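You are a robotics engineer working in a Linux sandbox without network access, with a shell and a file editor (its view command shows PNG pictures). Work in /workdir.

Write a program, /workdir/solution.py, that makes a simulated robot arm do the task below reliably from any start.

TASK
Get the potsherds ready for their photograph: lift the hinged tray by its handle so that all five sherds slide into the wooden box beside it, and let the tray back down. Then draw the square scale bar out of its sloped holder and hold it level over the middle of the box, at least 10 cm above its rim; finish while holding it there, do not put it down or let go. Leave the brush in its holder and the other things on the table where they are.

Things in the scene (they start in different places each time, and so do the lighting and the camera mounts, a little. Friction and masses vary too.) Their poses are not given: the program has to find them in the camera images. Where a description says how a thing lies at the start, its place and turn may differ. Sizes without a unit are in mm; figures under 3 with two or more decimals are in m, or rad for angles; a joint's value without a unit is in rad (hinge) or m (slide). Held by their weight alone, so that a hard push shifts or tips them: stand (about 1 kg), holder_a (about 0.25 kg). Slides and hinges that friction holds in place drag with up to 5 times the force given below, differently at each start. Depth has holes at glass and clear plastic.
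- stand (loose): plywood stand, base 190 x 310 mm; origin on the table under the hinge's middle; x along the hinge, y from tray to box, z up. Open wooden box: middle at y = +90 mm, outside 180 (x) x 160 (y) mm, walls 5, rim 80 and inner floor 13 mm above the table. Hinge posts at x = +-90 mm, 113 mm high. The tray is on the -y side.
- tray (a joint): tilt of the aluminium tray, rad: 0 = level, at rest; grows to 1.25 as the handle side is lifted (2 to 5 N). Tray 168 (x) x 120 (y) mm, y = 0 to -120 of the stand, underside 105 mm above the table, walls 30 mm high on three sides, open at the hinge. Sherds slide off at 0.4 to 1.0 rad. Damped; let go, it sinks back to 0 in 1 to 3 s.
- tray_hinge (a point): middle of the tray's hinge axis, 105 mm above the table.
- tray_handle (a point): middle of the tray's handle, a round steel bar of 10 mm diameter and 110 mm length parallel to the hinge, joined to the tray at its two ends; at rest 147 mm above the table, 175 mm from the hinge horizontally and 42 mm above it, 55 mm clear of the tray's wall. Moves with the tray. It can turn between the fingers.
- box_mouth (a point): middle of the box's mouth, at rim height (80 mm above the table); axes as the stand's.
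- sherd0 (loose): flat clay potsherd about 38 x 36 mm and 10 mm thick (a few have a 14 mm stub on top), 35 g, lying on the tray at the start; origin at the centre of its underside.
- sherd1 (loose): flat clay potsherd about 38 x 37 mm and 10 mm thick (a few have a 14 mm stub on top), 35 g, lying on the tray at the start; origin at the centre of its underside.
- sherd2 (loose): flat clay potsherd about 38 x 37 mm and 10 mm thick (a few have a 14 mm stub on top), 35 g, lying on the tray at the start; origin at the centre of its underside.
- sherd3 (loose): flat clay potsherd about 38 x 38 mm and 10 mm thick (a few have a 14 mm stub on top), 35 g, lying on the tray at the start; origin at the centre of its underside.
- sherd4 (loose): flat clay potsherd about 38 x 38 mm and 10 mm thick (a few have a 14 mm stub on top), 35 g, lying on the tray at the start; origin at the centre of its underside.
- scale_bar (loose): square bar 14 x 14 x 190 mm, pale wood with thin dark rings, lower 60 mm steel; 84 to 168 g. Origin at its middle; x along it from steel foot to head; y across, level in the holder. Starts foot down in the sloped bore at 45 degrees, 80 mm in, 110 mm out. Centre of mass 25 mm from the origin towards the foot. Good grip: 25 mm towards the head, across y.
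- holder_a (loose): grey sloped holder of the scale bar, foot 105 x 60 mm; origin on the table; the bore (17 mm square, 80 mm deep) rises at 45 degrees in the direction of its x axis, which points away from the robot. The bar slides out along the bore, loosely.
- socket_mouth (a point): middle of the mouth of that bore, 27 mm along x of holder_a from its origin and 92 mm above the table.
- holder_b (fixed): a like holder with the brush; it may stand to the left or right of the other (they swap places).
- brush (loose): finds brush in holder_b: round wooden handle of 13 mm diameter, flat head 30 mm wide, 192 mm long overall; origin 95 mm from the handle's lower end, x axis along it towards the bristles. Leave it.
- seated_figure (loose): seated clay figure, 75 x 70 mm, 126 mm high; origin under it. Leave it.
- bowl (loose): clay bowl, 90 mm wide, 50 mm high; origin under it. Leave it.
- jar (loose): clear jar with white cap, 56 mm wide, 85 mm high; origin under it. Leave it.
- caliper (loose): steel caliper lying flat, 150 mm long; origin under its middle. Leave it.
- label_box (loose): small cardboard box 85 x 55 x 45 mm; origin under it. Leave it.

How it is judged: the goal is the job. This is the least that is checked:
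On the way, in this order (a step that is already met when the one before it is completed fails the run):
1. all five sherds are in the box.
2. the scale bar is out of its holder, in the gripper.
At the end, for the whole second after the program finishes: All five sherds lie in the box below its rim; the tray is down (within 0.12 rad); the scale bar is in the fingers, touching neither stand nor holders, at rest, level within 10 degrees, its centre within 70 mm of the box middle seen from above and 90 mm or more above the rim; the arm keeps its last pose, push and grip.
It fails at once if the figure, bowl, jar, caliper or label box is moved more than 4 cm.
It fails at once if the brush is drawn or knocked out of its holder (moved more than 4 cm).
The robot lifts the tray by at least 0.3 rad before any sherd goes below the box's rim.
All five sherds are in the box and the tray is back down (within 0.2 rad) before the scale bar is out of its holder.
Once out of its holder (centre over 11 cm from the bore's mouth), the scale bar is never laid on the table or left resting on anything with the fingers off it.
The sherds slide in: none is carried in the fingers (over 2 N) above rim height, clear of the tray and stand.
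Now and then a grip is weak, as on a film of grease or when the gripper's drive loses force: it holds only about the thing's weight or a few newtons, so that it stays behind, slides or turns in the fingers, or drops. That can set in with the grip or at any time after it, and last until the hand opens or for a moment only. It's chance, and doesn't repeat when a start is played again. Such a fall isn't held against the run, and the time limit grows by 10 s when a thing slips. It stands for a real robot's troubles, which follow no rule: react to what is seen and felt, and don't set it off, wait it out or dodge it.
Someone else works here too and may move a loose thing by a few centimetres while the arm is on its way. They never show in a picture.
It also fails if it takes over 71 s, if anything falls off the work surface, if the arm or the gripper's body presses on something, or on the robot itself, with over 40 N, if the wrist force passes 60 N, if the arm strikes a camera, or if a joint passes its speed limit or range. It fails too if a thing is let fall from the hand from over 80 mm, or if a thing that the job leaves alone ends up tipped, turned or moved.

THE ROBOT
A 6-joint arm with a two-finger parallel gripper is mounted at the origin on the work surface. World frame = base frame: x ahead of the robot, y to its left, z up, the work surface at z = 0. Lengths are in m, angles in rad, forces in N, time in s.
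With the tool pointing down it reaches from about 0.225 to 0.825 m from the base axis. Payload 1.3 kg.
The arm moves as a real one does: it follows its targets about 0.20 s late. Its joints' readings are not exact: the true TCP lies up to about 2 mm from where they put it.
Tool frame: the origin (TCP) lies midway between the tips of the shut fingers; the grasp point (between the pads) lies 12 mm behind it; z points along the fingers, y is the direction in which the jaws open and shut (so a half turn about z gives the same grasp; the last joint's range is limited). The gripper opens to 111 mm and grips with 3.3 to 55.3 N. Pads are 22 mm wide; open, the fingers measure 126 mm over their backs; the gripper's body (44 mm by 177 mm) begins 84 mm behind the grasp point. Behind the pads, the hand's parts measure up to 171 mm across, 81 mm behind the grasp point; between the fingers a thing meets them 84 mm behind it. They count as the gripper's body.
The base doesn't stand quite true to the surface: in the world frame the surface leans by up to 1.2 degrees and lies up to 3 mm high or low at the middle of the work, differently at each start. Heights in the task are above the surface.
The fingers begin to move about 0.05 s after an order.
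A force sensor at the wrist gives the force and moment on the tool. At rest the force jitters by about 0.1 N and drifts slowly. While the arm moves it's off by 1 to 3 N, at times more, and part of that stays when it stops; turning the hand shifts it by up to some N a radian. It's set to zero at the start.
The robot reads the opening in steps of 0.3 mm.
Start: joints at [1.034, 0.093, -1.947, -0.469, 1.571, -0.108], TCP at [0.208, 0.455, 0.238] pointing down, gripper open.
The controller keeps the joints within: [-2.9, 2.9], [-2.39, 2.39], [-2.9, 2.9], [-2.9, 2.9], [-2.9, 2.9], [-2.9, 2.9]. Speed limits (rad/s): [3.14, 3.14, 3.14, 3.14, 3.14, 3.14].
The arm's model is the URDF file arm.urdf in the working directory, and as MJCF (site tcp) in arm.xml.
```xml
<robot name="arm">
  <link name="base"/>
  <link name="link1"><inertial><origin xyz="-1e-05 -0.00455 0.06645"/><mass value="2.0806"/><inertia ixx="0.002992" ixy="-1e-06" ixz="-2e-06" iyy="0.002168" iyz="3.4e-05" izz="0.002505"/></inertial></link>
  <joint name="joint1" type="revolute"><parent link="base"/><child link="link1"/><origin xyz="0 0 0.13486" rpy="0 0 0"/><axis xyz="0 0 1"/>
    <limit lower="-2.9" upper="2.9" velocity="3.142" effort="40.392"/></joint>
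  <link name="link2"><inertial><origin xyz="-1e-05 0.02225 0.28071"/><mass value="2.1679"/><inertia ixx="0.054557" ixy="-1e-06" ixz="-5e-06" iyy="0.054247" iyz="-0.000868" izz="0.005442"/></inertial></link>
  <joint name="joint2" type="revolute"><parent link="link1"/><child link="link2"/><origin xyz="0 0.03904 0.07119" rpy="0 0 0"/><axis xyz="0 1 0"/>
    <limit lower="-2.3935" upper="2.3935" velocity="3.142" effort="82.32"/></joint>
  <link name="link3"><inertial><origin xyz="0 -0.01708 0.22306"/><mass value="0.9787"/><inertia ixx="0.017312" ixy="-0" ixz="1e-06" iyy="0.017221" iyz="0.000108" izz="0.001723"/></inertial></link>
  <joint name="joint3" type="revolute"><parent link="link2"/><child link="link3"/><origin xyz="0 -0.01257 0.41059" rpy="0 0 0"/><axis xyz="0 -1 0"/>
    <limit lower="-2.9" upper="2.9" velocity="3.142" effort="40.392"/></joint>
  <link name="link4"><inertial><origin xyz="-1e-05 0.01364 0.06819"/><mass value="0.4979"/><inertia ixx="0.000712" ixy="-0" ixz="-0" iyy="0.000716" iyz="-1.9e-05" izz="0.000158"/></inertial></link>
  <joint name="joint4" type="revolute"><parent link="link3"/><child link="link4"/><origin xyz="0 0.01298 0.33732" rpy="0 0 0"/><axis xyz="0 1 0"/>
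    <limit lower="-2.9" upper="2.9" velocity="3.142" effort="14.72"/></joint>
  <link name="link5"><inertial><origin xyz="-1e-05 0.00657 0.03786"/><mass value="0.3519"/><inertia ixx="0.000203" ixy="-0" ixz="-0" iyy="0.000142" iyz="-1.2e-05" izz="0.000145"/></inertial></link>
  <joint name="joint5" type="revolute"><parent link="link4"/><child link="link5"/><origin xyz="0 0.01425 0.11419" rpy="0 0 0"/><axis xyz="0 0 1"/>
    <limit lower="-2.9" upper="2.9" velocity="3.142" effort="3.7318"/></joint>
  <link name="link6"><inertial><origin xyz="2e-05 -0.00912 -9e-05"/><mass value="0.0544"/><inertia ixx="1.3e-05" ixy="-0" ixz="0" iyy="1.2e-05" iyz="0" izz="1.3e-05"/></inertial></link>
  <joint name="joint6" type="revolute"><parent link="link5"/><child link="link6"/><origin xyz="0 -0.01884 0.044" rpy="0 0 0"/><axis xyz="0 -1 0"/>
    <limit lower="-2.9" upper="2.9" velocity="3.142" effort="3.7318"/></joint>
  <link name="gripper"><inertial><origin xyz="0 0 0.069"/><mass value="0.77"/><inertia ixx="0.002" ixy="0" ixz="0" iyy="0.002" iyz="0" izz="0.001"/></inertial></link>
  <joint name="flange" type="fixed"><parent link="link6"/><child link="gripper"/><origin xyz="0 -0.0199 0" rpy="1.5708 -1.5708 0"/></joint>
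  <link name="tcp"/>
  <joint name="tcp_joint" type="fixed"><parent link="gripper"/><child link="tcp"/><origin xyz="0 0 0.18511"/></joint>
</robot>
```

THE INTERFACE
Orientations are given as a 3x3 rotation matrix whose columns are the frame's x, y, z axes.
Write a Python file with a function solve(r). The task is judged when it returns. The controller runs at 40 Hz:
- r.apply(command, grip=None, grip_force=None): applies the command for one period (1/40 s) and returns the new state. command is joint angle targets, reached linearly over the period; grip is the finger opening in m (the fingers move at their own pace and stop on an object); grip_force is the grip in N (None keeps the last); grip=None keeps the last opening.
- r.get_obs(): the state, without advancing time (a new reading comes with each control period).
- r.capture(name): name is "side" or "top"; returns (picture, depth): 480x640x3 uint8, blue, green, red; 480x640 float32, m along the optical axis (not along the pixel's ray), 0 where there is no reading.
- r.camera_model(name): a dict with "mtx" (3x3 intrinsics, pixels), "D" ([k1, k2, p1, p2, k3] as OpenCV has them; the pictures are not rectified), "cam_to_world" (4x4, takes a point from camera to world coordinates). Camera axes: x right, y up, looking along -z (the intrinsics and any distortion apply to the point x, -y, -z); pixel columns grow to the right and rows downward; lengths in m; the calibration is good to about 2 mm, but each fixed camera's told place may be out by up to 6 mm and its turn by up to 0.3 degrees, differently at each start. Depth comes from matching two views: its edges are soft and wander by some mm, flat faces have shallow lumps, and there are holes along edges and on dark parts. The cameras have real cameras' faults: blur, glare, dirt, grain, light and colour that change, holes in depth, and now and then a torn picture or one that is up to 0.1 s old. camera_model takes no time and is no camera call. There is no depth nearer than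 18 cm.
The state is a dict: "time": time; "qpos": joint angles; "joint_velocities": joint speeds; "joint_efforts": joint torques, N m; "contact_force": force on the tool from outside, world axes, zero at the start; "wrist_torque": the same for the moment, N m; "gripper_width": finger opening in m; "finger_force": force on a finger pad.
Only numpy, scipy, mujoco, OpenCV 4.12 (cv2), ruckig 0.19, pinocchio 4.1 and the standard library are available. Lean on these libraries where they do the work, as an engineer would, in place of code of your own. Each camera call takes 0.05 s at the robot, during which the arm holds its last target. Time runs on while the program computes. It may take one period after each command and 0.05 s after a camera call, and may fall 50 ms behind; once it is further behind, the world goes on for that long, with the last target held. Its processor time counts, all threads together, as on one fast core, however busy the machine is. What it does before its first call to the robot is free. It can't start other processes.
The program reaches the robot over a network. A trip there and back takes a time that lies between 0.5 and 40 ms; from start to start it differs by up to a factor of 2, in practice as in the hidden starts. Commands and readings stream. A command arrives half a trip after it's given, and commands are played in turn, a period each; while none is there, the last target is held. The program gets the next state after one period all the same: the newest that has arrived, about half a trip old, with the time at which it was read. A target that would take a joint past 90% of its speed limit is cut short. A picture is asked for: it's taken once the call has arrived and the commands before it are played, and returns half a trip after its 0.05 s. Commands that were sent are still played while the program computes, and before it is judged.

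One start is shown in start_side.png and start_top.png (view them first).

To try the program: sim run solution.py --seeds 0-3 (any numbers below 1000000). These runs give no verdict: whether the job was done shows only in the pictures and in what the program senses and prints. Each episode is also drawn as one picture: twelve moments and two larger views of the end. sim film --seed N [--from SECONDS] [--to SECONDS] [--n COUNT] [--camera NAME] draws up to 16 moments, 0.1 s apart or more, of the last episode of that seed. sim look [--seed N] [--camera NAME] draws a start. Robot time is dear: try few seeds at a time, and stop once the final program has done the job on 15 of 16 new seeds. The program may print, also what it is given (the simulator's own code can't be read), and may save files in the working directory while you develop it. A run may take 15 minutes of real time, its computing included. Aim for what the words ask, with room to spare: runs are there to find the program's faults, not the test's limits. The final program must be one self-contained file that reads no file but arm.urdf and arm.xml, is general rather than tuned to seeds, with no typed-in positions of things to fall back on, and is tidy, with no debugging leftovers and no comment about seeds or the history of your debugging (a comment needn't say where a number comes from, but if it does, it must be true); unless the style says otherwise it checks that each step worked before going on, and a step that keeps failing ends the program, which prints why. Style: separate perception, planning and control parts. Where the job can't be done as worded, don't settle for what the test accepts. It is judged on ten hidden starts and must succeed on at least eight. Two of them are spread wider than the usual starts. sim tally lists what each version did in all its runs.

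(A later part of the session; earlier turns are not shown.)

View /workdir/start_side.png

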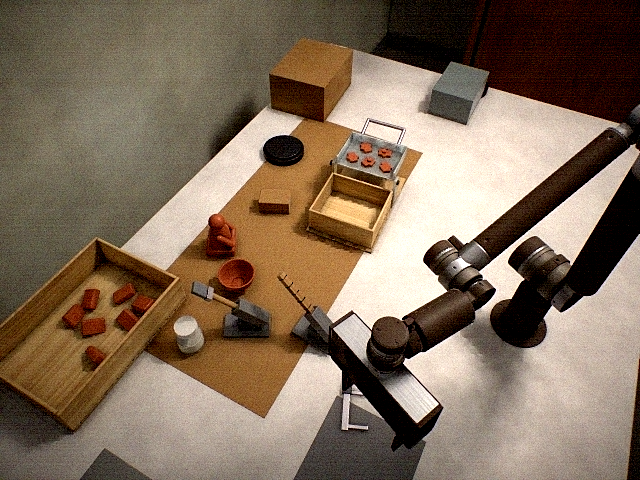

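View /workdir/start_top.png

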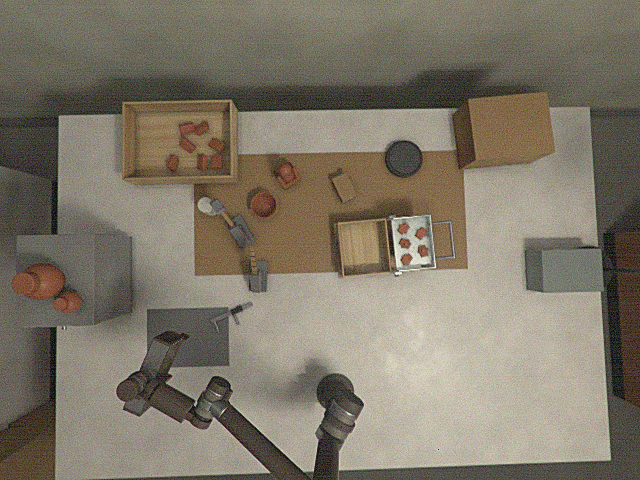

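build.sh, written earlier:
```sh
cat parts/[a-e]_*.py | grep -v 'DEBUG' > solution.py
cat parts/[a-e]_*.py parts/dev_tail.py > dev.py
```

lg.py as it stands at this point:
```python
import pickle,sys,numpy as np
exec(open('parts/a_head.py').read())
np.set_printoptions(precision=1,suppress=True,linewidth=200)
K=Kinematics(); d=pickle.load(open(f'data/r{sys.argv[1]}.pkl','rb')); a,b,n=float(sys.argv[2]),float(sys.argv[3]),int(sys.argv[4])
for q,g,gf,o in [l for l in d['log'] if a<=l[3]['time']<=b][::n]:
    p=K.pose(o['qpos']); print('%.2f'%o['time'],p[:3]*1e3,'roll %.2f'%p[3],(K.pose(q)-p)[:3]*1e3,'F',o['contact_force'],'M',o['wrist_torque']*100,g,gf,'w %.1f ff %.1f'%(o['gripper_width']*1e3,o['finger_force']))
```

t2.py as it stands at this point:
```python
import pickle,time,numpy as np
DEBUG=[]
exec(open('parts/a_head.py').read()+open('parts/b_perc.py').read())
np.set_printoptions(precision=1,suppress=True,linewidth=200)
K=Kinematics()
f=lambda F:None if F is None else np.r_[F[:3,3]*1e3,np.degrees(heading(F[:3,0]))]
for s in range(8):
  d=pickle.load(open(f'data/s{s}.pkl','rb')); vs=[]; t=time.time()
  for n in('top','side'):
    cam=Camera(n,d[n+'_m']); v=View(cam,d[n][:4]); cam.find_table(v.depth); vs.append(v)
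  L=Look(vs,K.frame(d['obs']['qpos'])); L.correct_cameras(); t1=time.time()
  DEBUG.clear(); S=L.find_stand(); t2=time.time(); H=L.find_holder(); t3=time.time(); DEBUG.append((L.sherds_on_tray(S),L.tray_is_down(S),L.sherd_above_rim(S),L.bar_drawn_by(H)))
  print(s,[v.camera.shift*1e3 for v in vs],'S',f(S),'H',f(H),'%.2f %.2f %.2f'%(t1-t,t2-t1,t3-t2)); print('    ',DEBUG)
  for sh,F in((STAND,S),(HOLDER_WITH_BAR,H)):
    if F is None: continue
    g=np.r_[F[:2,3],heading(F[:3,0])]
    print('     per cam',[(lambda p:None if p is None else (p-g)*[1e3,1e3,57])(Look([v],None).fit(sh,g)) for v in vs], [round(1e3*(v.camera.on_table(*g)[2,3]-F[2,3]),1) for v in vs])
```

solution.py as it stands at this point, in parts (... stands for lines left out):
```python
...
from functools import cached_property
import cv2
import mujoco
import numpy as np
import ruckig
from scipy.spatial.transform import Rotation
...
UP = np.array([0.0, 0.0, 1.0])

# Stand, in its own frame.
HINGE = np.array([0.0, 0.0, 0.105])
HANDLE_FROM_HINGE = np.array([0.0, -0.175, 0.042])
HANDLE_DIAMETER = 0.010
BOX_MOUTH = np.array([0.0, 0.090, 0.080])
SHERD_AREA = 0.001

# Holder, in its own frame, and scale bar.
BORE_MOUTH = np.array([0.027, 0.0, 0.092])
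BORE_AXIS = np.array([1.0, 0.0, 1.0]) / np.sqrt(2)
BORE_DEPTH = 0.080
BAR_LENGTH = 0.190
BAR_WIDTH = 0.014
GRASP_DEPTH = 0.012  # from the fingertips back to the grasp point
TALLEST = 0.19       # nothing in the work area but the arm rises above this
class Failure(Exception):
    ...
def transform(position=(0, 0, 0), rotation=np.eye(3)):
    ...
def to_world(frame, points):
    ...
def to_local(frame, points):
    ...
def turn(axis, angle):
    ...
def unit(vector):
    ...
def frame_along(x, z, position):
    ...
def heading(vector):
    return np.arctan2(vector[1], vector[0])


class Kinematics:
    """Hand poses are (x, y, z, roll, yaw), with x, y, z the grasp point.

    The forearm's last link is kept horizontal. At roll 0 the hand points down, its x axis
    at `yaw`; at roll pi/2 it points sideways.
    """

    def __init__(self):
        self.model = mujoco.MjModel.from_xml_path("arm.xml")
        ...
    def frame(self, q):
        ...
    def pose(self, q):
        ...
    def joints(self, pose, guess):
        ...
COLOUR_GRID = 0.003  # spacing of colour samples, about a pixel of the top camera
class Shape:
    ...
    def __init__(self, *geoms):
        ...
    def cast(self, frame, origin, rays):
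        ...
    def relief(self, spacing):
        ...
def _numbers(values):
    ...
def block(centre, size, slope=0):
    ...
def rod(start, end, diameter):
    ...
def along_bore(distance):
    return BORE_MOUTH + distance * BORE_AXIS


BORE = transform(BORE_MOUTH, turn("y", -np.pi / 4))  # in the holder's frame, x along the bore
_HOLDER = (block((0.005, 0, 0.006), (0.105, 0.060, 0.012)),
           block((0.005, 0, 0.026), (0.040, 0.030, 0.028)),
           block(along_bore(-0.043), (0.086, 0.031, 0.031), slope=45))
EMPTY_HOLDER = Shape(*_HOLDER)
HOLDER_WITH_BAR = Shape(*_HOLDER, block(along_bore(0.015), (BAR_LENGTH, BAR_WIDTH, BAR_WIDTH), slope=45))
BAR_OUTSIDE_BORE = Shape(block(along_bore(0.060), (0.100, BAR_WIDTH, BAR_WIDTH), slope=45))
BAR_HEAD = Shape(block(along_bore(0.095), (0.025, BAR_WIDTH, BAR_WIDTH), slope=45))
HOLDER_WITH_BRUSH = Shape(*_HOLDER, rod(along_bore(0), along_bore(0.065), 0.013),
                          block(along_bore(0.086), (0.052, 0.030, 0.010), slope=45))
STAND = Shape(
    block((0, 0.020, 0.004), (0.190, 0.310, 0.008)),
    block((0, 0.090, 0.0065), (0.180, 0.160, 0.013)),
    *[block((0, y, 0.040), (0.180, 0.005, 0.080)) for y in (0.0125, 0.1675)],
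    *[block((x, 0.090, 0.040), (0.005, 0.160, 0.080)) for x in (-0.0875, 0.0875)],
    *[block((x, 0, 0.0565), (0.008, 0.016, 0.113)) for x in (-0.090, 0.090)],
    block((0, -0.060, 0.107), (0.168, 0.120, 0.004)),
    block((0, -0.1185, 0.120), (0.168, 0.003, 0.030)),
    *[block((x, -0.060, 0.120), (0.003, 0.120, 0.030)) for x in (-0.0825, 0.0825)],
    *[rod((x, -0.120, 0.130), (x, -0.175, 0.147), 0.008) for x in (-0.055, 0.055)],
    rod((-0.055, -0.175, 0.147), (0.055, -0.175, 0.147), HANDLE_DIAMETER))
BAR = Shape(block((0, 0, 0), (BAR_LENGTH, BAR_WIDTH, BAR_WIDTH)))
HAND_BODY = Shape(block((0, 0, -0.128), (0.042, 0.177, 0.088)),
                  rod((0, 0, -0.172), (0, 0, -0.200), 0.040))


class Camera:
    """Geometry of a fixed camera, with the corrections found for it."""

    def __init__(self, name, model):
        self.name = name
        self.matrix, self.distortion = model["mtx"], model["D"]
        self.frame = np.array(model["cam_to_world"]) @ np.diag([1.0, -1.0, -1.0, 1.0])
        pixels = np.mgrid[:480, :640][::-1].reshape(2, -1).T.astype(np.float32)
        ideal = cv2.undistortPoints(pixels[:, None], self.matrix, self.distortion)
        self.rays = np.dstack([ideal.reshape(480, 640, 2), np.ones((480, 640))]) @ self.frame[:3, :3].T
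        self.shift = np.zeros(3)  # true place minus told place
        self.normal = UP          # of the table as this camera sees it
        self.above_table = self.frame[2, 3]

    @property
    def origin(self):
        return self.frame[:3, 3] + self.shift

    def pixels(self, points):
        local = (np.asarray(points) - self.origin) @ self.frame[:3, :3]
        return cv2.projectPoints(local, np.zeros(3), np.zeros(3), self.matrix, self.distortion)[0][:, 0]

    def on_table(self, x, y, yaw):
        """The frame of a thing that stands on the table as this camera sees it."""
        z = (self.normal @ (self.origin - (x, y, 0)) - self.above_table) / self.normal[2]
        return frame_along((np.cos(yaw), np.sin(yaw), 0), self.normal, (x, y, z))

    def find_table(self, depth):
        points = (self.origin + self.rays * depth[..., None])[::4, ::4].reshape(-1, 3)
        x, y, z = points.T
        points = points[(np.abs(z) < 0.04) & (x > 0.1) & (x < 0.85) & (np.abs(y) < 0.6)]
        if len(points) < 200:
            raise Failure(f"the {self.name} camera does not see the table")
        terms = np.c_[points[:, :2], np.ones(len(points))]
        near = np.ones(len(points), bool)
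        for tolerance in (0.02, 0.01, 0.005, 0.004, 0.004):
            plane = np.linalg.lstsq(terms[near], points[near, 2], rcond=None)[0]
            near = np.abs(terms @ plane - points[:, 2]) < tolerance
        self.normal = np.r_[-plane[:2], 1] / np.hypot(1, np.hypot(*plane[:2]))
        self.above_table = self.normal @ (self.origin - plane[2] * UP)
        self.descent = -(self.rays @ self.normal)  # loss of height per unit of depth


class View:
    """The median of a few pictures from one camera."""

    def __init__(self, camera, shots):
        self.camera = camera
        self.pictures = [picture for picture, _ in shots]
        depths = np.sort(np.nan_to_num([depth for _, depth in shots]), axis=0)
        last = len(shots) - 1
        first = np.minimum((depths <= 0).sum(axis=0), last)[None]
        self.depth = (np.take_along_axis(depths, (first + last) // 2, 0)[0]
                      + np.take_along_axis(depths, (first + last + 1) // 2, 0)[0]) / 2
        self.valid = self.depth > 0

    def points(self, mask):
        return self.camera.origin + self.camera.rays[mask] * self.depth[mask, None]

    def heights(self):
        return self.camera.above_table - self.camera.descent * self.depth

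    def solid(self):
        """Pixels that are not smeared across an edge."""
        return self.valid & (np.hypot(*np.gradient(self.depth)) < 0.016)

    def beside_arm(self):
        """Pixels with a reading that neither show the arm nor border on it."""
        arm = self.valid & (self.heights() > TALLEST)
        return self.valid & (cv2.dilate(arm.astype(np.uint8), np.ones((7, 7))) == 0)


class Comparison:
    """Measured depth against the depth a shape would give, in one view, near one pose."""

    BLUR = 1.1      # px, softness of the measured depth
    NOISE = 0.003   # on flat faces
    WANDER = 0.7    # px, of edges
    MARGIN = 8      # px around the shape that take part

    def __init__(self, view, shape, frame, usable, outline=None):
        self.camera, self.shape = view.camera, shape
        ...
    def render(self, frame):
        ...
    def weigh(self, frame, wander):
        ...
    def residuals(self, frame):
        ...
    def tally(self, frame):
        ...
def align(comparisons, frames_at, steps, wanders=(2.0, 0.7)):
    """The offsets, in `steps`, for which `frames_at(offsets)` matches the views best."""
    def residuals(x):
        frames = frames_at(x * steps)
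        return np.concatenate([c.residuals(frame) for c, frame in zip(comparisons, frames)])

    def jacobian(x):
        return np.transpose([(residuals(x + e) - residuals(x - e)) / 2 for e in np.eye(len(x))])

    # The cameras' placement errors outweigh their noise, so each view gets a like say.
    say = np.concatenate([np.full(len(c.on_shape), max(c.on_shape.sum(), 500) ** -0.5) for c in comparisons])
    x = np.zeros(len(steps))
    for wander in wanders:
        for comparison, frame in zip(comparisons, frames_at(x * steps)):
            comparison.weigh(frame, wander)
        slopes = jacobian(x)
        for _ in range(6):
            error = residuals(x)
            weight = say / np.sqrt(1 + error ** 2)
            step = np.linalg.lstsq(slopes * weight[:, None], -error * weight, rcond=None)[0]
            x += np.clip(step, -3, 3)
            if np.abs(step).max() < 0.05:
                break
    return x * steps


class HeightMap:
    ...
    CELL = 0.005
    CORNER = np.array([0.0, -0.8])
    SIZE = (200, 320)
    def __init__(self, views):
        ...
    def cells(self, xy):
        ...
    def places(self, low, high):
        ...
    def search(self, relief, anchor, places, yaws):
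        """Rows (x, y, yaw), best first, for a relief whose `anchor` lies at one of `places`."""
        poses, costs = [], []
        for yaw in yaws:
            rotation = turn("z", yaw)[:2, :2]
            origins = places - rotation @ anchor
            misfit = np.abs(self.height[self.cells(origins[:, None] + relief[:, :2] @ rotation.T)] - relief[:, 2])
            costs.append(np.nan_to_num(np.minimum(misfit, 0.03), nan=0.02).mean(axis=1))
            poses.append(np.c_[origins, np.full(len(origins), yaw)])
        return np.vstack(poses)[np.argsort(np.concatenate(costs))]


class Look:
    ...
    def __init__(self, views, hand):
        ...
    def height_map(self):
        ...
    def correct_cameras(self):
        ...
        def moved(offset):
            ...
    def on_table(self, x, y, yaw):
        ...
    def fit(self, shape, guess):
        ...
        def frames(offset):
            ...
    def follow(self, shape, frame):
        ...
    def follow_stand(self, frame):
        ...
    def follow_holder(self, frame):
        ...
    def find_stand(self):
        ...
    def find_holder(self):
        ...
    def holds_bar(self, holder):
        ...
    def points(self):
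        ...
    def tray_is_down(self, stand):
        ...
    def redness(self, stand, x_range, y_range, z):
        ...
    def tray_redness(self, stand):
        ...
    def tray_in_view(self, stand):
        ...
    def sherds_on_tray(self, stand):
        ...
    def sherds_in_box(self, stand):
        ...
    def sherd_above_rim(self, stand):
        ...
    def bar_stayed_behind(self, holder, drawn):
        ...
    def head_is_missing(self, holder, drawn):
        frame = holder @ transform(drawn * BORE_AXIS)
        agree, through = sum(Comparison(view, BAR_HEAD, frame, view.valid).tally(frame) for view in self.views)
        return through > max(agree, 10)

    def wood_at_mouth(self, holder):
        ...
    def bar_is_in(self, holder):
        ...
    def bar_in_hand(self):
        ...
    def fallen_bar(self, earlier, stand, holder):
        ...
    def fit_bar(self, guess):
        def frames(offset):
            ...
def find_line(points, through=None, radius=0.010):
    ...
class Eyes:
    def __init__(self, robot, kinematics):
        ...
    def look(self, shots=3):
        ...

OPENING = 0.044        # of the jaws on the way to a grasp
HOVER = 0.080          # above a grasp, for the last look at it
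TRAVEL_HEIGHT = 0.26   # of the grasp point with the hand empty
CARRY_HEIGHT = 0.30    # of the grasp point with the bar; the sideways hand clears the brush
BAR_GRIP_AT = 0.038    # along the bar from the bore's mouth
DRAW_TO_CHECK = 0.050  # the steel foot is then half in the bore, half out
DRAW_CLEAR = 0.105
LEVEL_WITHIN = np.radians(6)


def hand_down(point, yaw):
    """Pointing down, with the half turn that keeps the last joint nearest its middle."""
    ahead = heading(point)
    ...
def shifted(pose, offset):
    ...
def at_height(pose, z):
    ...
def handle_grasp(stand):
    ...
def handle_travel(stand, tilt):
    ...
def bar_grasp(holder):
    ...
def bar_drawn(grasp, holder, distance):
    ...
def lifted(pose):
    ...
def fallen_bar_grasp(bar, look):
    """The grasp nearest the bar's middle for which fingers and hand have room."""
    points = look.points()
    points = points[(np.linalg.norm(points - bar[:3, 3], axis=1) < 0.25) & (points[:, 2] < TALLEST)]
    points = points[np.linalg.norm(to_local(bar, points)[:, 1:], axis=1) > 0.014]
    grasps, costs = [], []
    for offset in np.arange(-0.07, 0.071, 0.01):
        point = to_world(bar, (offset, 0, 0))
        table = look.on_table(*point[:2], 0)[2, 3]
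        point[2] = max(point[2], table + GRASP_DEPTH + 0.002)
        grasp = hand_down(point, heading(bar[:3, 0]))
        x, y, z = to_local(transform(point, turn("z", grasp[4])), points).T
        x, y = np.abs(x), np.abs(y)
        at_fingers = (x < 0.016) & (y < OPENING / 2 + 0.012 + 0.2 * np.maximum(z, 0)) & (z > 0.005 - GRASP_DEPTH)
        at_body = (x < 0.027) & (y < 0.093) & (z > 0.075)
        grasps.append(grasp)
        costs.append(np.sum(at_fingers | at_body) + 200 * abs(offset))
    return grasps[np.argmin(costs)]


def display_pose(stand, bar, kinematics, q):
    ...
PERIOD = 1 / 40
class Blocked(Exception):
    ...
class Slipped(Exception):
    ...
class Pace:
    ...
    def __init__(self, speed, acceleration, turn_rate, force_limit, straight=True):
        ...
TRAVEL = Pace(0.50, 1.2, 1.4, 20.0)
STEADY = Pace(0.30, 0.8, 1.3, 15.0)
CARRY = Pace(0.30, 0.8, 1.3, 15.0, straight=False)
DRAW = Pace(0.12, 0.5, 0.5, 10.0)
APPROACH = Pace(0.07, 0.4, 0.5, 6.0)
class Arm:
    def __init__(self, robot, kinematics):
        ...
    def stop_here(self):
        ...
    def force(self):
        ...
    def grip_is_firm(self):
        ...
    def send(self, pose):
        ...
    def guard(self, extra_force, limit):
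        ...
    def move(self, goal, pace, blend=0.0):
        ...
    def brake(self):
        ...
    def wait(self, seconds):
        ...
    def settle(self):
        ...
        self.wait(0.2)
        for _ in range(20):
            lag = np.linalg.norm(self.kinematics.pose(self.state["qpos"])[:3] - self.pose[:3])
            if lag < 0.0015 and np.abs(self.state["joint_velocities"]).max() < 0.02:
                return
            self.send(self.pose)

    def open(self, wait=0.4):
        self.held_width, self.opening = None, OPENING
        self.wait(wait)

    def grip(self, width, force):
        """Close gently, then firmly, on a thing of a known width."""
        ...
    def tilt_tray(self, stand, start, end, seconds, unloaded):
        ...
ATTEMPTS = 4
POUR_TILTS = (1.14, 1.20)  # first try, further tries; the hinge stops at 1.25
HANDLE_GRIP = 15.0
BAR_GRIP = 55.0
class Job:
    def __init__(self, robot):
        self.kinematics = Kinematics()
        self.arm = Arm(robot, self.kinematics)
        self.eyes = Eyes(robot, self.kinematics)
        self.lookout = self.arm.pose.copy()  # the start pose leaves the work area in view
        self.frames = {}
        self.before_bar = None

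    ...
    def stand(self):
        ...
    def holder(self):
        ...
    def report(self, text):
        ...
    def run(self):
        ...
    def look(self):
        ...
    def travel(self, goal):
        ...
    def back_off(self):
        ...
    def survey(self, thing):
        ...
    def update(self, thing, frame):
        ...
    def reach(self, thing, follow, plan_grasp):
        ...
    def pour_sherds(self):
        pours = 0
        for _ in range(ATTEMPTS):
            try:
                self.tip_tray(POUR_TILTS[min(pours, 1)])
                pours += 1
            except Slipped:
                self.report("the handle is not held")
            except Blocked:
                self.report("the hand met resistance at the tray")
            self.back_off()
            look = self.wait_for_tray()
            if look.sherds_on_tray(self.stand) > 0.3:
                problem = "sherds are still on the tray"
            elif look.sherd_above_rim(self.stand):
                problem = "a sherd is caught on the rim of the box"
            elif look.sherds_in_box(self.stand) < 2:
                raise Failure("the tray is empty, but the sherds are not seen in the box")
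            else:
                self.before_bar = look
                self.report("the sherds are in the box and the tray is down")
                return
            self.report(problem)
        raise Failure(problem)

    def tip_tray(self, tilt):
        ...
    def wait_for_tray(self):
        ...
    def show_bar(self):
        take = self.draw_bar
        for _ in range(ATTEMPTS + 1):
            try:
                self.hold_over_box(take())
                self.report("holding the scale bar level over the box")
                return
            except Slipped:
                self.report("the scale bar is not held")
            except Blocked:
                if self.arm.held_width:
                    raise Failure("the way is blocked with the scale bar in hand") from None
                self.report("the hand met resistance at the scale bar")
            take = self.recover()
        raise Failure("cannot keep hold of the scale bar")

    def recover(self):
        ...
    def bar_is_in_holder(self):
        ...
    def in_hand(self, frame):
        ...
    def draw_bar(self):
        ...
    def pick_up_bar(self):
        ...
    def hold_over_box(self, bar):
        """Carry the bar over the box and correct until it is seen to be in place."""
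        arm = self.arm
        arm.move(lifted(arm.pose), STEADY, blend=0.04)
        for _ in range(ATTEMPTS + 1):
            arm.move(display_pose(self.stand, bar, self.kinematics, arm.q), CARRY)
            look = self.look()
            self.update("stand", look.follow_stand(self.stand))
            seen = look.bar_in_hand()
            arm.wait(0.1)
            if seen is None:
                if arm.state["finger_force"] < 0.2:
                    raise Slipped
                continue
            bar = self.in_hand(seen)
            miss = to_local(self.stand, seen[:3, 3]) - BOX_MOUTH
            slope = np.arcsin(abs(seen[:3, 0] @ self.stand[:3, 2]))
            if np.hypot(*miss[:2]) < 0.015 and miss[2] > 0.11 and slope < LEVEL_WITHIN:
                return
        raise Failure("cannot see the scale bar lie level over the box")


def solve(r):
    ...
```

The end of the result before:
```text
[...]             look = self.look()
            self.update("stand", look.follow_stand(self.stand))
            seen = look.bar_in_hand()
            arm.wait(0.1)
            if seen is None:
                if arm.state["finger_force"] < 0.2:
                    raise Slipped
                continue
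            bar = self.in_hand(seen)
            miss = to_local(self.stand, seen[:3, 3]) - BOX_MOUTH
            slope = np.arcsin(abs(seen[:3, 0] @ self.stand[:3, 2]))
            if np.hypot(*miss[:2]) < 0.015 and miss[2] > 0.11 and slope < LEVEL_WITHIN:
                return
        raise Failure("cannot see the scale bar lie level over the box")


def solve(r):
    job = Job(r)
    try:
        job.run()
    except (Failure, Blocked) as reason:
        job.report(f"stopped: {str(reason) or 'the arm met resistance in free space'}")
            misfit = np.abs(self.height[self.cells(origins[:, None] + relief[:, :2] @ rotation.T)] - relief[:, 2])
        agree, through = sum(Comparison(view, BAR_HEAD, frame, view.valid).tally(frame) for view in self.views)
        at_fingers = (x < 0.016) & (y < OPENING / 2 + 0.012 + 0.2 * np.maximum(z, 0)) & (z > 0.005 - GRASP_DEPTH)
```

```bash
cd /workdir; python - <<'E'
def sub(s,a,b):
    assert s.count(a)==1,(s.count(a),a); return s.replace(a,b)
def edit(f,*pairs):
    s=open(f).read()
    for a,b in pairs: s=sub(s,a,b)
    open(f,'w').write(s)
edit('parts/a_head.py',("The forearm's last link is kept horizontal.","Link 4 is always kept horizontal."),("SHERD_AREA = 0.001","SHERD_AREA = 0.001  # roughly, of one sherd lying flat"))
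edit('parts/b_perc.py',
("            misfit = np.abs(self.height[self.cells(origins[:, None] + relief[:, :2] @ rotation.T)] - relief[:, 2])\n","            cells = self.cells(origins[:, None] + relief[:, :2] @ rotation.T)\n            misfit = np.abs(self.height[cells] - relief[:, 2])\n"),
("        agree, through = sum(Comparison(view, BAR_HEAD, frame, view.valid).tally(frame) for view in self.views)\n","        agree, through = sum(Comparison(view, BAR_HEAD, frame, view.valid).tally(frame)\n                             for view in self.views)\n"),
("        self.normal = UP          # of the table as this camera sees it\n        self.above_table = self.frame[2, 3]\n","        self.normal = self.above_table = self.descent = None  # set by find_table\n"),
('''    def find_table(self, depth):
''','''    def find_table(self, depth):
        """Fit the table's plane, relative to the camera so that it follows later shifts."""
'''),
('"""The offsets, in `steps`, for which `frames_at(offsets)` matches the views best."""','''"""The offsets for which `frames_at(offsets)` matches the views best (robust Gauss-Newton).

    `steps` gives, for each offset, a change that moves the picture by about half a pixel.
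    """'''),
('''in one view, near one pose."""''','''in one view, near one pose.

    The pixels compared are those around `outline`, which is the shape itself unless given.
    """'''))
edit('parts/c_plan.py',
("        at_fingers = (x < 0.016) & (y < OPENING / 2 + 0.012 + 0.2 * np.maximum(z, 0)) & (z > 0.005 - GRASP_DEPTH)\n","        finger_backs = OPENING / 2 + 0.012 + 0.2 * np.maximum(z, 0)\n        at_fingers = (x < 0.016) & (y < finger_backs) & (z > 0.005 - GRASP_DEPTH)\n"),
("DRAW_CLEAR = 0.105","DRAW_CLEAR = 0.105     # the foot is then 25 mm clear of the bore"))
edit('parts/d_ctrl.py',("def open(self, wait=0.4):","def open(self):"),("self.wait(wait)","self.wait(0.4)"))
edit('parts/e_job.py',
('''                self.report("holding the scale bar level over the box")
''',''),
('''slope < LEVEL_WITHIN:
''','''slope < LEVEL_WITHIN:
                self.report(f"holding the scale bar {1000 * miss[2]:.0f} mm above the rim, "
                            f"{1000 * np.hypot(*miss[:2]):.0f} mm off the middle, "
                            f"{np.degrees(slope):.0f} deg off level")
'''),
('''            if look.sherds_on_tray(self.stand) > 0.3:''','''            in_box = look.sherds_in_box(self.stand)
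            if look.sherds_on_tray(self.stand) > 0.3:'''),
("elif look.sherds_in_box(self.stand) < 2:","elif in_box < 2:"),
('self.report("the sherds are in the box and the tray is down")','self.report(f"the tray is empty and down; the box shows the area of {in_box:.1f} sherds")'),
("        self.before_bar = None\n","        self.before_bar = None  # a look to compare with, should the bar fall\n"))
E
sh build.sh; sed -n 365,745p solution.py; sim run solution.py --seeds 100-107
```

```text
    def cells(self, xy):
        index = np.rint((xy - self.CORNER) / self.CELL).astype(int)
        return tuple(np.clip(index[..., i], 0, self.SIZE[i] - 1) for i in (0, 1))

    def places(self, low, high):
        """Grid points whose height lies between the two."""
        return self.CORNER + self.CELL * np.argwhere((self.height > low) & (self.height < high))

    def search(self, relief, anchor, places, yaws):
        """Rows (x, y, yaw), best first, for a relief whose `anchor` lies at one of `places`."""
        poses, costs = [], []
        for yaw in yaws:
            rotation = turn("z", yaw)[:2, :2]
            origins = places - rotation @ anchor
            cells = self.cells(origins[:, None] + relief[:, :2] @ rotation.T)
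            misfit = np.abs(self.height[cells] - relief[:, 2])
            costs.append(np.nan_to_num(np.minimum(misfit, 0.03), nan=0.02).mean(axis=1))
            poses.append(np.c_[origins, np.full(len(origins), yaw)])
        return np.vstack(poses)[np.argsort(np.concatenate(costs))]


class Look:
    """What both cameras see at one moment, with the hand at rest at `hand`."""

    def __init__(self, views, hand):
        self.views, self.hand = views, hand
        self.top = views[0]

    @cached_property
    def height_map(self):
        return HeightMap(self.views)

    def correct_cameras(self):
        """Shift each camera so that it sees the hand's body where the joints put it."""
        def moved(offset):
            return [transform(offset) @ self.hand]

        for view in self.views:
            comparison = Comparison(view, HAND_BODY, self.hand, view.valid)
            offset = align([comparison], moved, np.full(3, 0.0015), wanders=(3.0, 1.5, 0.7))
            agree, through = comparison.tally(moved(offset)[0])
            if agree > 300 and through < 0.3 * agree and np.linalg.norm(view.camera.shift - offset) < 0.018:
                view.camera.shift = view.camera.shift - offset

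    def on_table(self, x, y, yaw):
        frames = [view.camera.on_table(x, y, yaw) for view in self.views]
        mean = np.mean(frames, axis=0)
        return frame_along(mean[:3, 0], mean[:3, 2], mean[:3, 3])

    def fit(self, shape, guess):
        """The refined (x, y, yaw) of a shape on the table, or None if it is not there."""
        def frames(offset):
            return [view.camera.on_table(*(guess + offset)) for view in self.views]

        comparisons = [Comparison(view, shape, frame, view.beside_arm())
                       for view, frame in zip(self.views, frames(0))]
        offset = align(comparisons, frames, np.array([0.0015, 0.0015, 0.015]))
        agree, through = sum(c.tally(frame) for c, frame in zip(comparisons, frames(offset)))
        seen = sum(c.on_shape.sum() for c in comparisons)
        return guess + offset if agree > max(250, 0.5 * seen) and through < 0.1 * agree else None

    def follow(self, shape, frame):
        """The frame of a shape last seen at `frame`, which may have been moved since; or None."""
        steps = np.arange(-0.07, 0.071, HeightMap.CELL)
        places = frame[:2, 3] + np.array(np.meshgrid(steps, steps)).reshape(2, -1).T
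        yaws = heading(frame[:3, 0]) + np.radians(np.arange(-24, 25, 4))
        relief = shape.relief(0.011 if shape is STAND else 0.006)
        pose = self.fit(shape, self.height_map.search(relief, np.zeros(2), places, yaws)[0])
        return None if pose is None else self.on_table(*pose)

    def follow_stand(self, frame):
        return self.follow(STAND, frame)

    def follow_holder(self, frame):
        """As `follow`, but a holder found elsewhere must not be the brush's."""
        holder = self.follow(HOLDER_WITH_BAR, frame)
        if holder is None:
            return None
        stayed = np.linalg.norm(holder[:3, 3] - frame[:3, 3]) < 0.03
        return holder if stayed or self.holds_bar(holder) else None

    def find_stand(self):
        places = self.height_map.places(0.10, 0.13)[::7]
        poses = self.height_map.search(STAND.relief(0.017), np.array([0, -0.06]), places,
                                       np.radians(np.arange(-180, 180, 8)))
        return self.follow(STAND, self.on_table(*poses[0])) if len(poses) else None

    def find_holder(self):
        """The frame of the holder with the bar in it, told from the brush's by its head; or None."""
        poses = self.height_map.search(HOLDER_WITH_BAR.relief(0.007), along_bore(-0.025)[:2],
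                                       self.height_map.places(0.075, 0.105),
                                       np.radians(np.arange(-100, 140, 6)))
        for _ in range(3):
            if not len(poses):
                break
            pose = self.fit(HOLDER_WITH_BAR, poses[0])
            if pose is not None and self.holds_bar(self.on_table(*pose)):
                return self.on_table(*pose)
            poses = poses[np.linalg.norm(poses[:, :2] - poses[0, :2], axis=1) > 0.05]
        return None

    def holds_bar(self, holder):
        """Whether the pictures are explained better by the bar in a holder than by the brush."""
        misfit = np.zeros(2)
        for view in self.views:
            frame = view.camera.on_table(*holder[:2, 3], heading(holder[:3, 0]))
            bar, brush = (Comparison(view, shape, frame, view.beside_arm(), outline=HOLDER_WITH_BRUSH)
                          for shape in (HOLDER_WITH_BAR, HOLDER_WITH_BRUSH))
            bar.spread = brush.spread = np.maximum(bar.spread, brush.spread)
            misfit += [np.log1p(c.residuals(frame) ** 2).sum() for c in (bar, brush)]
        return misfit[0] < misfit[1]

    def points(self):
        return np.vstack([view.points(view.solid()) for view in self.views])

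    def tray_is_down(self, stand):
        x, y, z = to_local(stand, self.points()).T
        floor = z[(np.abs(x) < 0.065) & (y > -0.105) & (y < -0.070) & (z < TALLEST)]
        return len(floor) > 50 and abs(np.percentile(floor, 25) - 0.109) < 0.006

    def redness(self, stand, x_range, y_range, z):
        """log(red / green) in the top picture over a level patch of the stand; NaN under the arm."""
        x, y = np.meshgrid(np.arange(*x_range, COLOUR_GRID), np.arange(*y_range, COLOUR_GRID))
        patch = to_world(stand, np.c_[x.ravel(), y.ravel(), np.full(x.size, z)])
        columns, rows = np.clip(np.rint(self.top.camera.pixels(patch)), 0, (639, 479)).astype(int).T
        colour = np.median([picture[rows, columns] for picture in self.top.pictures], axis=0)
        colour = cv2.blur(colour.reshape(*x.shape, 3), (3, 3)) + 5
        redness = np.log(colour[..., 2] / colour[..., 1])
        hidden = self.top.valid[rows, columns] & (self.top.heights()[rows, columns] > TALLEST)
        return np.where(hidden.reshape(x.shape), np.nan, redness)

    def tray_redness(self, stand):
        return self.redness(stand, (-0.074, 0.075), (-0.110, -0.003), 0.115)

    def tray_in_view(self, stand):
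        return np.isnan(self.tray_redness(stand)).mean() < 0.02

    def sherds_on_tray(self, stand):
        """The red area on the tray, in sherds."""
        redness = self.tray_redness(stand)
        return np.sum(redness > np.nanpercentile(redness, 25) + 0.2) * COLOUR_GRID ** 2 / SHERD_AREA

    def sherds_in_box(self, stand):
        """The red area in the box, in sherds; those that lie under others are missed."""
        redness = self.redness(stand, (-0.082, 0.083), (0.018, 0.163), 0.025)
        return np.sum(redness > np.nanmedian(redness) + 0.12) * COLOUR_GRID ** 2 / SHERD_AREA

    def sherd_above_rim(self, stand):
        """Whether something lies on the box's rim or sticks out above it."""
        points = to_local(stand, self.top.points(self.top.solid() & self.top.beside_arm()))
        x, y, z = points.T
        high = points[(np.abs(x) < 0.075) & (y > 0.012) & (y < 0.160) & (z > BOX_MOUTH[2] + 0.004)]
        return len(high) > 15

    def bar_stayed_behind(self, holder, drawn):
        """Part way through the draw. The arm often hides one of the two signs."""
        return self.head_is_missing(holder, drawn) or self.wood_at_mouth(holder)

    def head_is_missing(self, holder, drawn):
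        frame = holder @ transform(drawn * BORE_AXIS)
        agree, through = sum(Comparison(view, BAR_HEAD, frame, view.valid).tally(frame)
                             for view in self.views)
        return through > max(agree, 10)

    def wood_at_mouth(self, holder):
        """Whether the bar has the same colour at the bore's mouth as further up, so no steel shows."""
        mask = self.top.solid()
        x, y, z = to_local(holder @ BORE, self.top.points(mask)).T
        on_bar = (np.abs(y) < 0.009) & (z > -0.010) & (z < 0.022)
        blue, _, red = np.mean([picture[mask][on_bar] for picture in self.top.pictures], axis=0).T + 5
        mouth, wood = (np.log(red / blue)[(x[on_bar] > low) & (x[on_bar] < high)]
                       for low, high in ((0.005, 0.018), (0.038, 0.065)))
        return min(len(mouth), len(wood)) >= 4 and np.median(wood) - np.median(mouth) < 0.13

    def bar_is_in(self, holder):
        """Whether the bar is seen to stick out of its holder."""
        agree, through = sum(Comparison(view, BAR_OUTSIDE_BORE, holder, view.beside_arm()).tally(holder)
                             for view in self.views)
        return agree > 30 and through < 0.5 * agree

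    def bar_in_hand(self):
        """The frame of the bar between the fingers, or None."""
        points = self.points()
        x, y, z = to_local(self.hand, points).T
        fingers = (np.abs(x) < 0.022) & (z < 0.020)
        radius = np.hypot(x, z)
        free = (np.abs(y) < 0.015 + 0.4 * radius) & (z > -0.075) & (radius < BAR_LENGTH) & ~fingers
        line = find_line(points[free], through=self.hand[:3, 3])
        if line is None:
            return None
        near, far = sorted(line, key=lambda end: np.linalg.norm(end - self.hand[:3, 3]))
        axis = unit(near - far)
        across = self.hand[:3, 1] - (self.hand[:3, 1] @ axis) * axis
        return self.fit_bar(frame_along(axis, across, far + axis * BAR_LENGTH / 2))

    def fallen_bar(self, earlier, stand, holder):
        """The frame of a bar that was not there in the `earlier` look, or None."""
        points = []
        for view, before in zip(self.views, earlier.views):
            mask = ((before.depth - view.depth > 0.006) & before.beside_arm()
                    & view.solid() & view.beside_arm() & (view.heights() > 0.006))
            known = np.min([shape.cast(frame, view.camera.origin, view.camera.rays[mask])
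                            for shape, frame in ((STAND, stand), (EMPTY_HOLDER, holder))], axis=0)
            points.append(view.points(mask)[view.depth[mask] < known - 0.006])
        points = np.vstack(points)
        points = points[(np.hypot(*points[:, :2].T) < 0.85) & (points[:, 0] > 0.1)]
        for _ in range(5):
            line = find_line(points)
            if line is None:
                return None
            axis, middle = unit(line[1] - line[0]), line.mean(axis=0)
            if np.linalg.norm(line[1] - line[0]) > 0.6 * BAR_LENGTH:
                bar = self.fit_bar(frame_along(axis, UP - axis[2] * axis, middle - 0.005 * UP))
                if bar is not None:
                    return bar
            points = points[np.linalg.norm(np.cross(points - middle, axis), axis=1) > 0.015]
        return None

    def fit_bar(self, guess):
        def frames(offset):
            return [guess @ transform(offset[:3], turn("yz", offset[3:]))] * len(self.views)

        comparisons = [Comparison(view, BAR, guess, view.valid) for view in self.views]
        offset = align(comparisons, frames, np.array([0.003, 0.0015, 0.0015, 0.015, 0.015]))
        bar = frames(offset)[0]
        agree, through = sum(c.tally(bar) for c in comparisons)
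        return bar if agree > 100 and through < 0.25 * agree else None


def find_line(points, through=None, radius=0.010):
    """The two ends of the best filled straight run of points no longer than the bar (RANSAC)."""
    if len(points) < 30:
        return None
    random = np.random.default_rng(0)
    points = random.permutation(points)[:3000]
    best, best_score = None, 0
    for start in points[:300]:
        distance = np.linalg.norm(points - start, axis=1)
        partners = points[(distance > 0.04) & (distance < BAR_LENGTH)]
        if not len(partners):
            continue
        axis = unit(random.choice(partners) - start)
        if through is not None and np.linalg.norm(np.cross(through - start, axis)) > 0.03:
            continue
        along = (points - start) @ axis
        across = np.sqrt(np.maximum(distance ** 2 - along ** 2, 0))
        close = distance < BAR_LENGTH
        on_line = close & (across < radius)
        filled = len(np.unique(np.floor(along[on_line] / 0.005)))
        score = filled * on_line.sum() / np.sum(close & (across < 2 * radius))
        if score > best_score:
            best, best_score = points[on_line], score
    if best_score < 10:
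        return None
    axis, middle = cv2.fitLine(best.astype(np.float32), cv2.DIST_HUBER, 0.004, 1e-4, 1e-3).reshape(2, 3)
    along = np.sort((best - middle) @ axis)
    ends = np.searchsorted(along, along + BAR_LENGTH)
    first = np.argmax(ends - np.arange(len(along)))
    return middle + np.outer(np.percentile(along[first:ends[first]], (1, 99)), axis)


class Eyes:
    def __init__(self, robot, kinematics):
        self.robot, self.kinematics = robot, kinematics
        self.cameras = [Camera(name, robot.camera_model(name)) for name in ("top", "side")]
        self.table_known = False

    def look(self, shots=3):
        views = [View(camera, [self.robot.capture(camera.name) for _ in range(shots)])
                 for camera in self.cameras]
        if not self.table_known:
            for view in views:
                view.camera.find_table(view.depth)
            self.table_known = True
        look = Look(views, self.kinematics.frame(self.robot.get_obs()["qpos"]))
        look.correct_cameras()
        return look


# ======================================================================================
# Planning
# ======================================================================================

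OPENING = 0.044        # of the jaws on the way to a grasp
HOVER = 0.080          # above a grasp, for the last look at it
TRAVEL_HEIGHT = 0.26   # of the grasp point with the hand empty
CARRY_HEIGHT = 0.30    # of the grasp point with the bar; the sideways hand clears the brush
BAR_GRIP_AT = 0.038    # along the bar from the bore's mouth
DRAW_TO_CHECK = 0.050  # the steel foot is then half in the bore, half out
DRAW_CLEAR = 0.105     # the foot is then 25 mm clear of the bore
LEVEL_WITHIN = np.radians(6)


def hand_down(point, yaw):
    """Pointing down, with the half turn that keeps the last joint nearest its middle."""
    ahead = heading(point)
    return np.r_[point, 0.0, ahead + (yaw - ahead + np.pi / 2) % np.pi - np.pi / 2]


def shifted(pose, offset):
    return pose + np.r_[offset, 0.0, 0.0]


def at_height(pose, z):
    return shifted(pose, (z - pose[2]) * UP)


def handle_grasp(stand):
    """Jaws across the handle, deep enough for it to creep as it turns between the pads."""
    return hand_down(to_world(stand, HINGE + HANDLE_FROM_HINGE - 0.005 * UP), heading(stand[:3, 0]))


def handle_travel(stand, tilt):
    """The handle's displacement from rest at a tilt of the tray, and its direction of travel."""
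    arm = stand[:3, :3] @ turn("x", -tilt) @ HANDLE_FROM_HINGE
    return arm - stand[:3, :3] @ HANDLE_FROM_HINGE, unit(np.cross(arm, stand[:3, 0]))


def bar_grasp(holder):
    return hand_down(to_world(holder, along_bore(BAR_GRIP_AT)), heading(holder[:3, 0]))


def bar_drawn(grasp, holder, distance):
    return shifted(grasp, distance * holder[:3, :3] @ BORE_AXIS)


def lifted(pose):
    """At carrying height, and drawn in if the arm would be near full stretch there."""
    reach = np.hypot(*pose[:2])
    return np.r_[pose[:2] * min(1.0, 0.76 / reach), CARRY_HEIGHT, pose[3:]]


def fallen_bar_grasp(bar, look):
    """The grasp nearest the bar's middle for which fingers and hand have room."""
    points = look.points()
    points = points[(np.linalg.norm(points - bar[:3, 3], axis=1) < 0.25) & (points[:, 2] < TALLEST)]
    points = points[np.linalg.norm(to_local(bar, points)[:, 1:], axis=1) > 0.014]
    grasps, costs = [], []
    for offset in np.arange(-0.07, 0.071, 0.01):
        point = to_world(bar, (offset, 0, 0))
        table = look.on_table(*point[:2], 0)[2, 3]
        point[2] = max(point[2], table + GRASP_DEPTH + 0.002)
        grasp = hand_down(point, heading(bar[:3, 0]))
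        x, y, z = to_local(transform(point, turn("z", grasp[4])), points).T
        x, y = np.abs(x), np.abs(y)
        finger_backs = OPENING / 2 + 0.012 + 0.2 * np.maximum(z, 0)
        at_fingers = (x < 0.016) & (y < finger_backs) & (z > 0.005 - GRASP_DEPTH)
        at_body = (x < 0.027) & (y < 0.093) & (z > 0.075)
        grasps.append(grasp)
        costs.append(np.sum(at_fingers | at_body) + 200 * abs(offset))
    return grasps[np.argmin(costs)]


def display_pose(stand, bar, kinematics, q):
    """Hand sideways with the jaws above one another, and the bar's middle over the box's.

    The pads are then horizontal, so the bar is level at whatever angle it crosses them, and
    the hand is beside the box. `bar` is the bar's frame in the hand's; if it does not lie flat
    between the pads, the hand is tilted to make up for that.
    """
    target = to_world(stand, BOX_MOUTH * (1, 1, 0) + CARRY_HEIGHT * UP)
    forward, sag, out = bar[:3, 0]
    if abs(sag) < np.sin(LEVEL_WITHIN):
        sag = 0.0
    roll, spin = np.pi / 2 - sag * out, -sag * forward
    pose = np.r_[target, roll, heading(target) - spin]
    for _ in range(6):
        q = kinematics.joints(pose, q)
        pose[:2] += (target - to_world(kinematics.frame(q), bar[:3, 3]))[:2]
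        pose[4] = q[0] - spin
    return pose


# ======================================================================================
# Control
# ======================================================================================

PERIOD = 1 / 40


class Blocked(Exception):
seed 100: ran (31.72 s, 2.23 s of it while the program computed)
  peaks (forces smoothed over 0.04 s; joint_speed as a share of its limit): {'wrist_N': 7.51, 'joint_speed': 0.47}
  printed:
     18.0 s  the tray is empty and down; the box shows the area of 4.9 sherds
     30.4 s  holding the scale bar 220 mm above the rim, 3 mm off the middle, 2 deg off level
seed 101: ran (31.69 s, 2.25 s of it while the program computed)
  peaks (forces smoothed over 0.04 s; joint_speed as a share of its limit): {'wrist_N': 6.89, 'joint_speed': 0.47}
  printed:
     18.3 s  the tray is empty and down; the box shows the area of 4.5 sherds
     30.4 s  holding the scale bar 222 mm above the rim, 2 mm off the middle, 2 deg off level
seed 102: ran (32.46 s, 2.27 s of it while the program computed)
  peaks (forces smoothed over 0.04 s; joint_speed as a share of its limit): {'wrist_N': 7.05, 'joint_speed': 0.47}
  printed:
     18.7 s  the tray is empty and down; the box shows the area of 3.9 sherds
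     31.2 s  holding the scale bar 223 mm above the rim, 2 mm off the middle, 0 deg off level
seed 103: ran (31.98 s, 2.21 s of it while the program computed)
  peaks (forces smoothed over 0.04 s; joint_speed as a share of its limit): {'wrist_N': 7.36, 'joint_speed': 0.45}
  printed:
     18.6 s  the tray is empty and down; the box shows the area of 4.5 sherds
     30.7 s  holding the scale bar 220 mm above the rim, 3 mm off the middle, 2 deg off level
seed 104: ran (31.75 s, 2.27 s of it while the program computed)
  peaks (forces smoothed over 0.04 s; joint_speed as a share of its limit): {'wrist_N': 8.67, 'joint_speed': 0.45}
  printed:
     18.6 s  the tray is empty and down; the box shows the area of 4.4 sherds
     30.4 s  holding the scale bar 216 mm above the rim, 2 mm off the middle, 4 deg off level
seed 105: ran (31.63 s, 2.23 s of it while the program computed)
  peaks (forces smoothed over 0.04 s; joint_speed as a share of its limit): {'wrist_N': 7.31, 'joint_speed': 0.5}
  printed:
     18.2 s  the tray is empty and down; the box shows the area of 4.3 sherds
     30.3 s  holding the scale bar 222 mm above the rim, 3 mm off the middle, 1 deg off level
seed 106: ran (31.81 s, 2.25 s of it while the program computed)
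  peaks (forces smoothed over 0.04 s; joint_speed as a share of its limit): {'wrist_N': 7.02, 'joint_speed': 0.44}
  printed:
     18.3 s  the tray is empty and down; the box shows the area of 4.2 sherds
     30.5 s  holding the scale bar 223 mm above the rim, 2 mm off the middle, 2 deg off level
seed 107: ran (31.88 s, 2.18 s of it while the program computed)
  peaks (forces smoothed over 0.04 s; joint_speed as a share of its limit): {'wrist_N': 7.0, 'joint_speed': 0.46}
  printed:
     18.1 s  the tray is empty and down; the box shows the area of 5.1 sherds
     30.6 s  holding the scale bar 219 mm above the rim, 4 mm off the middle, 2 deg off level
seed 100 drawn, picture: /workdir/pics/film_41_100.png
seed 101 drawn, picture: /workdir/pics/film_41_101.png
seed 102 drawn, picture: /workdir/pics/film_41_102.png
seed 103 drawn, picture: /workdir/pics/film_41_103.png
seed 104 drawn, picture: /workdir/pics/film_41_104.png
seed 105 drawn, picture: /workdir/pics/film_41_105.png
seed 106 drawn, picture: /workdir/pics/film_41_106.png
seed 107 drawn, picture: /workdir/pics/film_41_107.png
8 run
```

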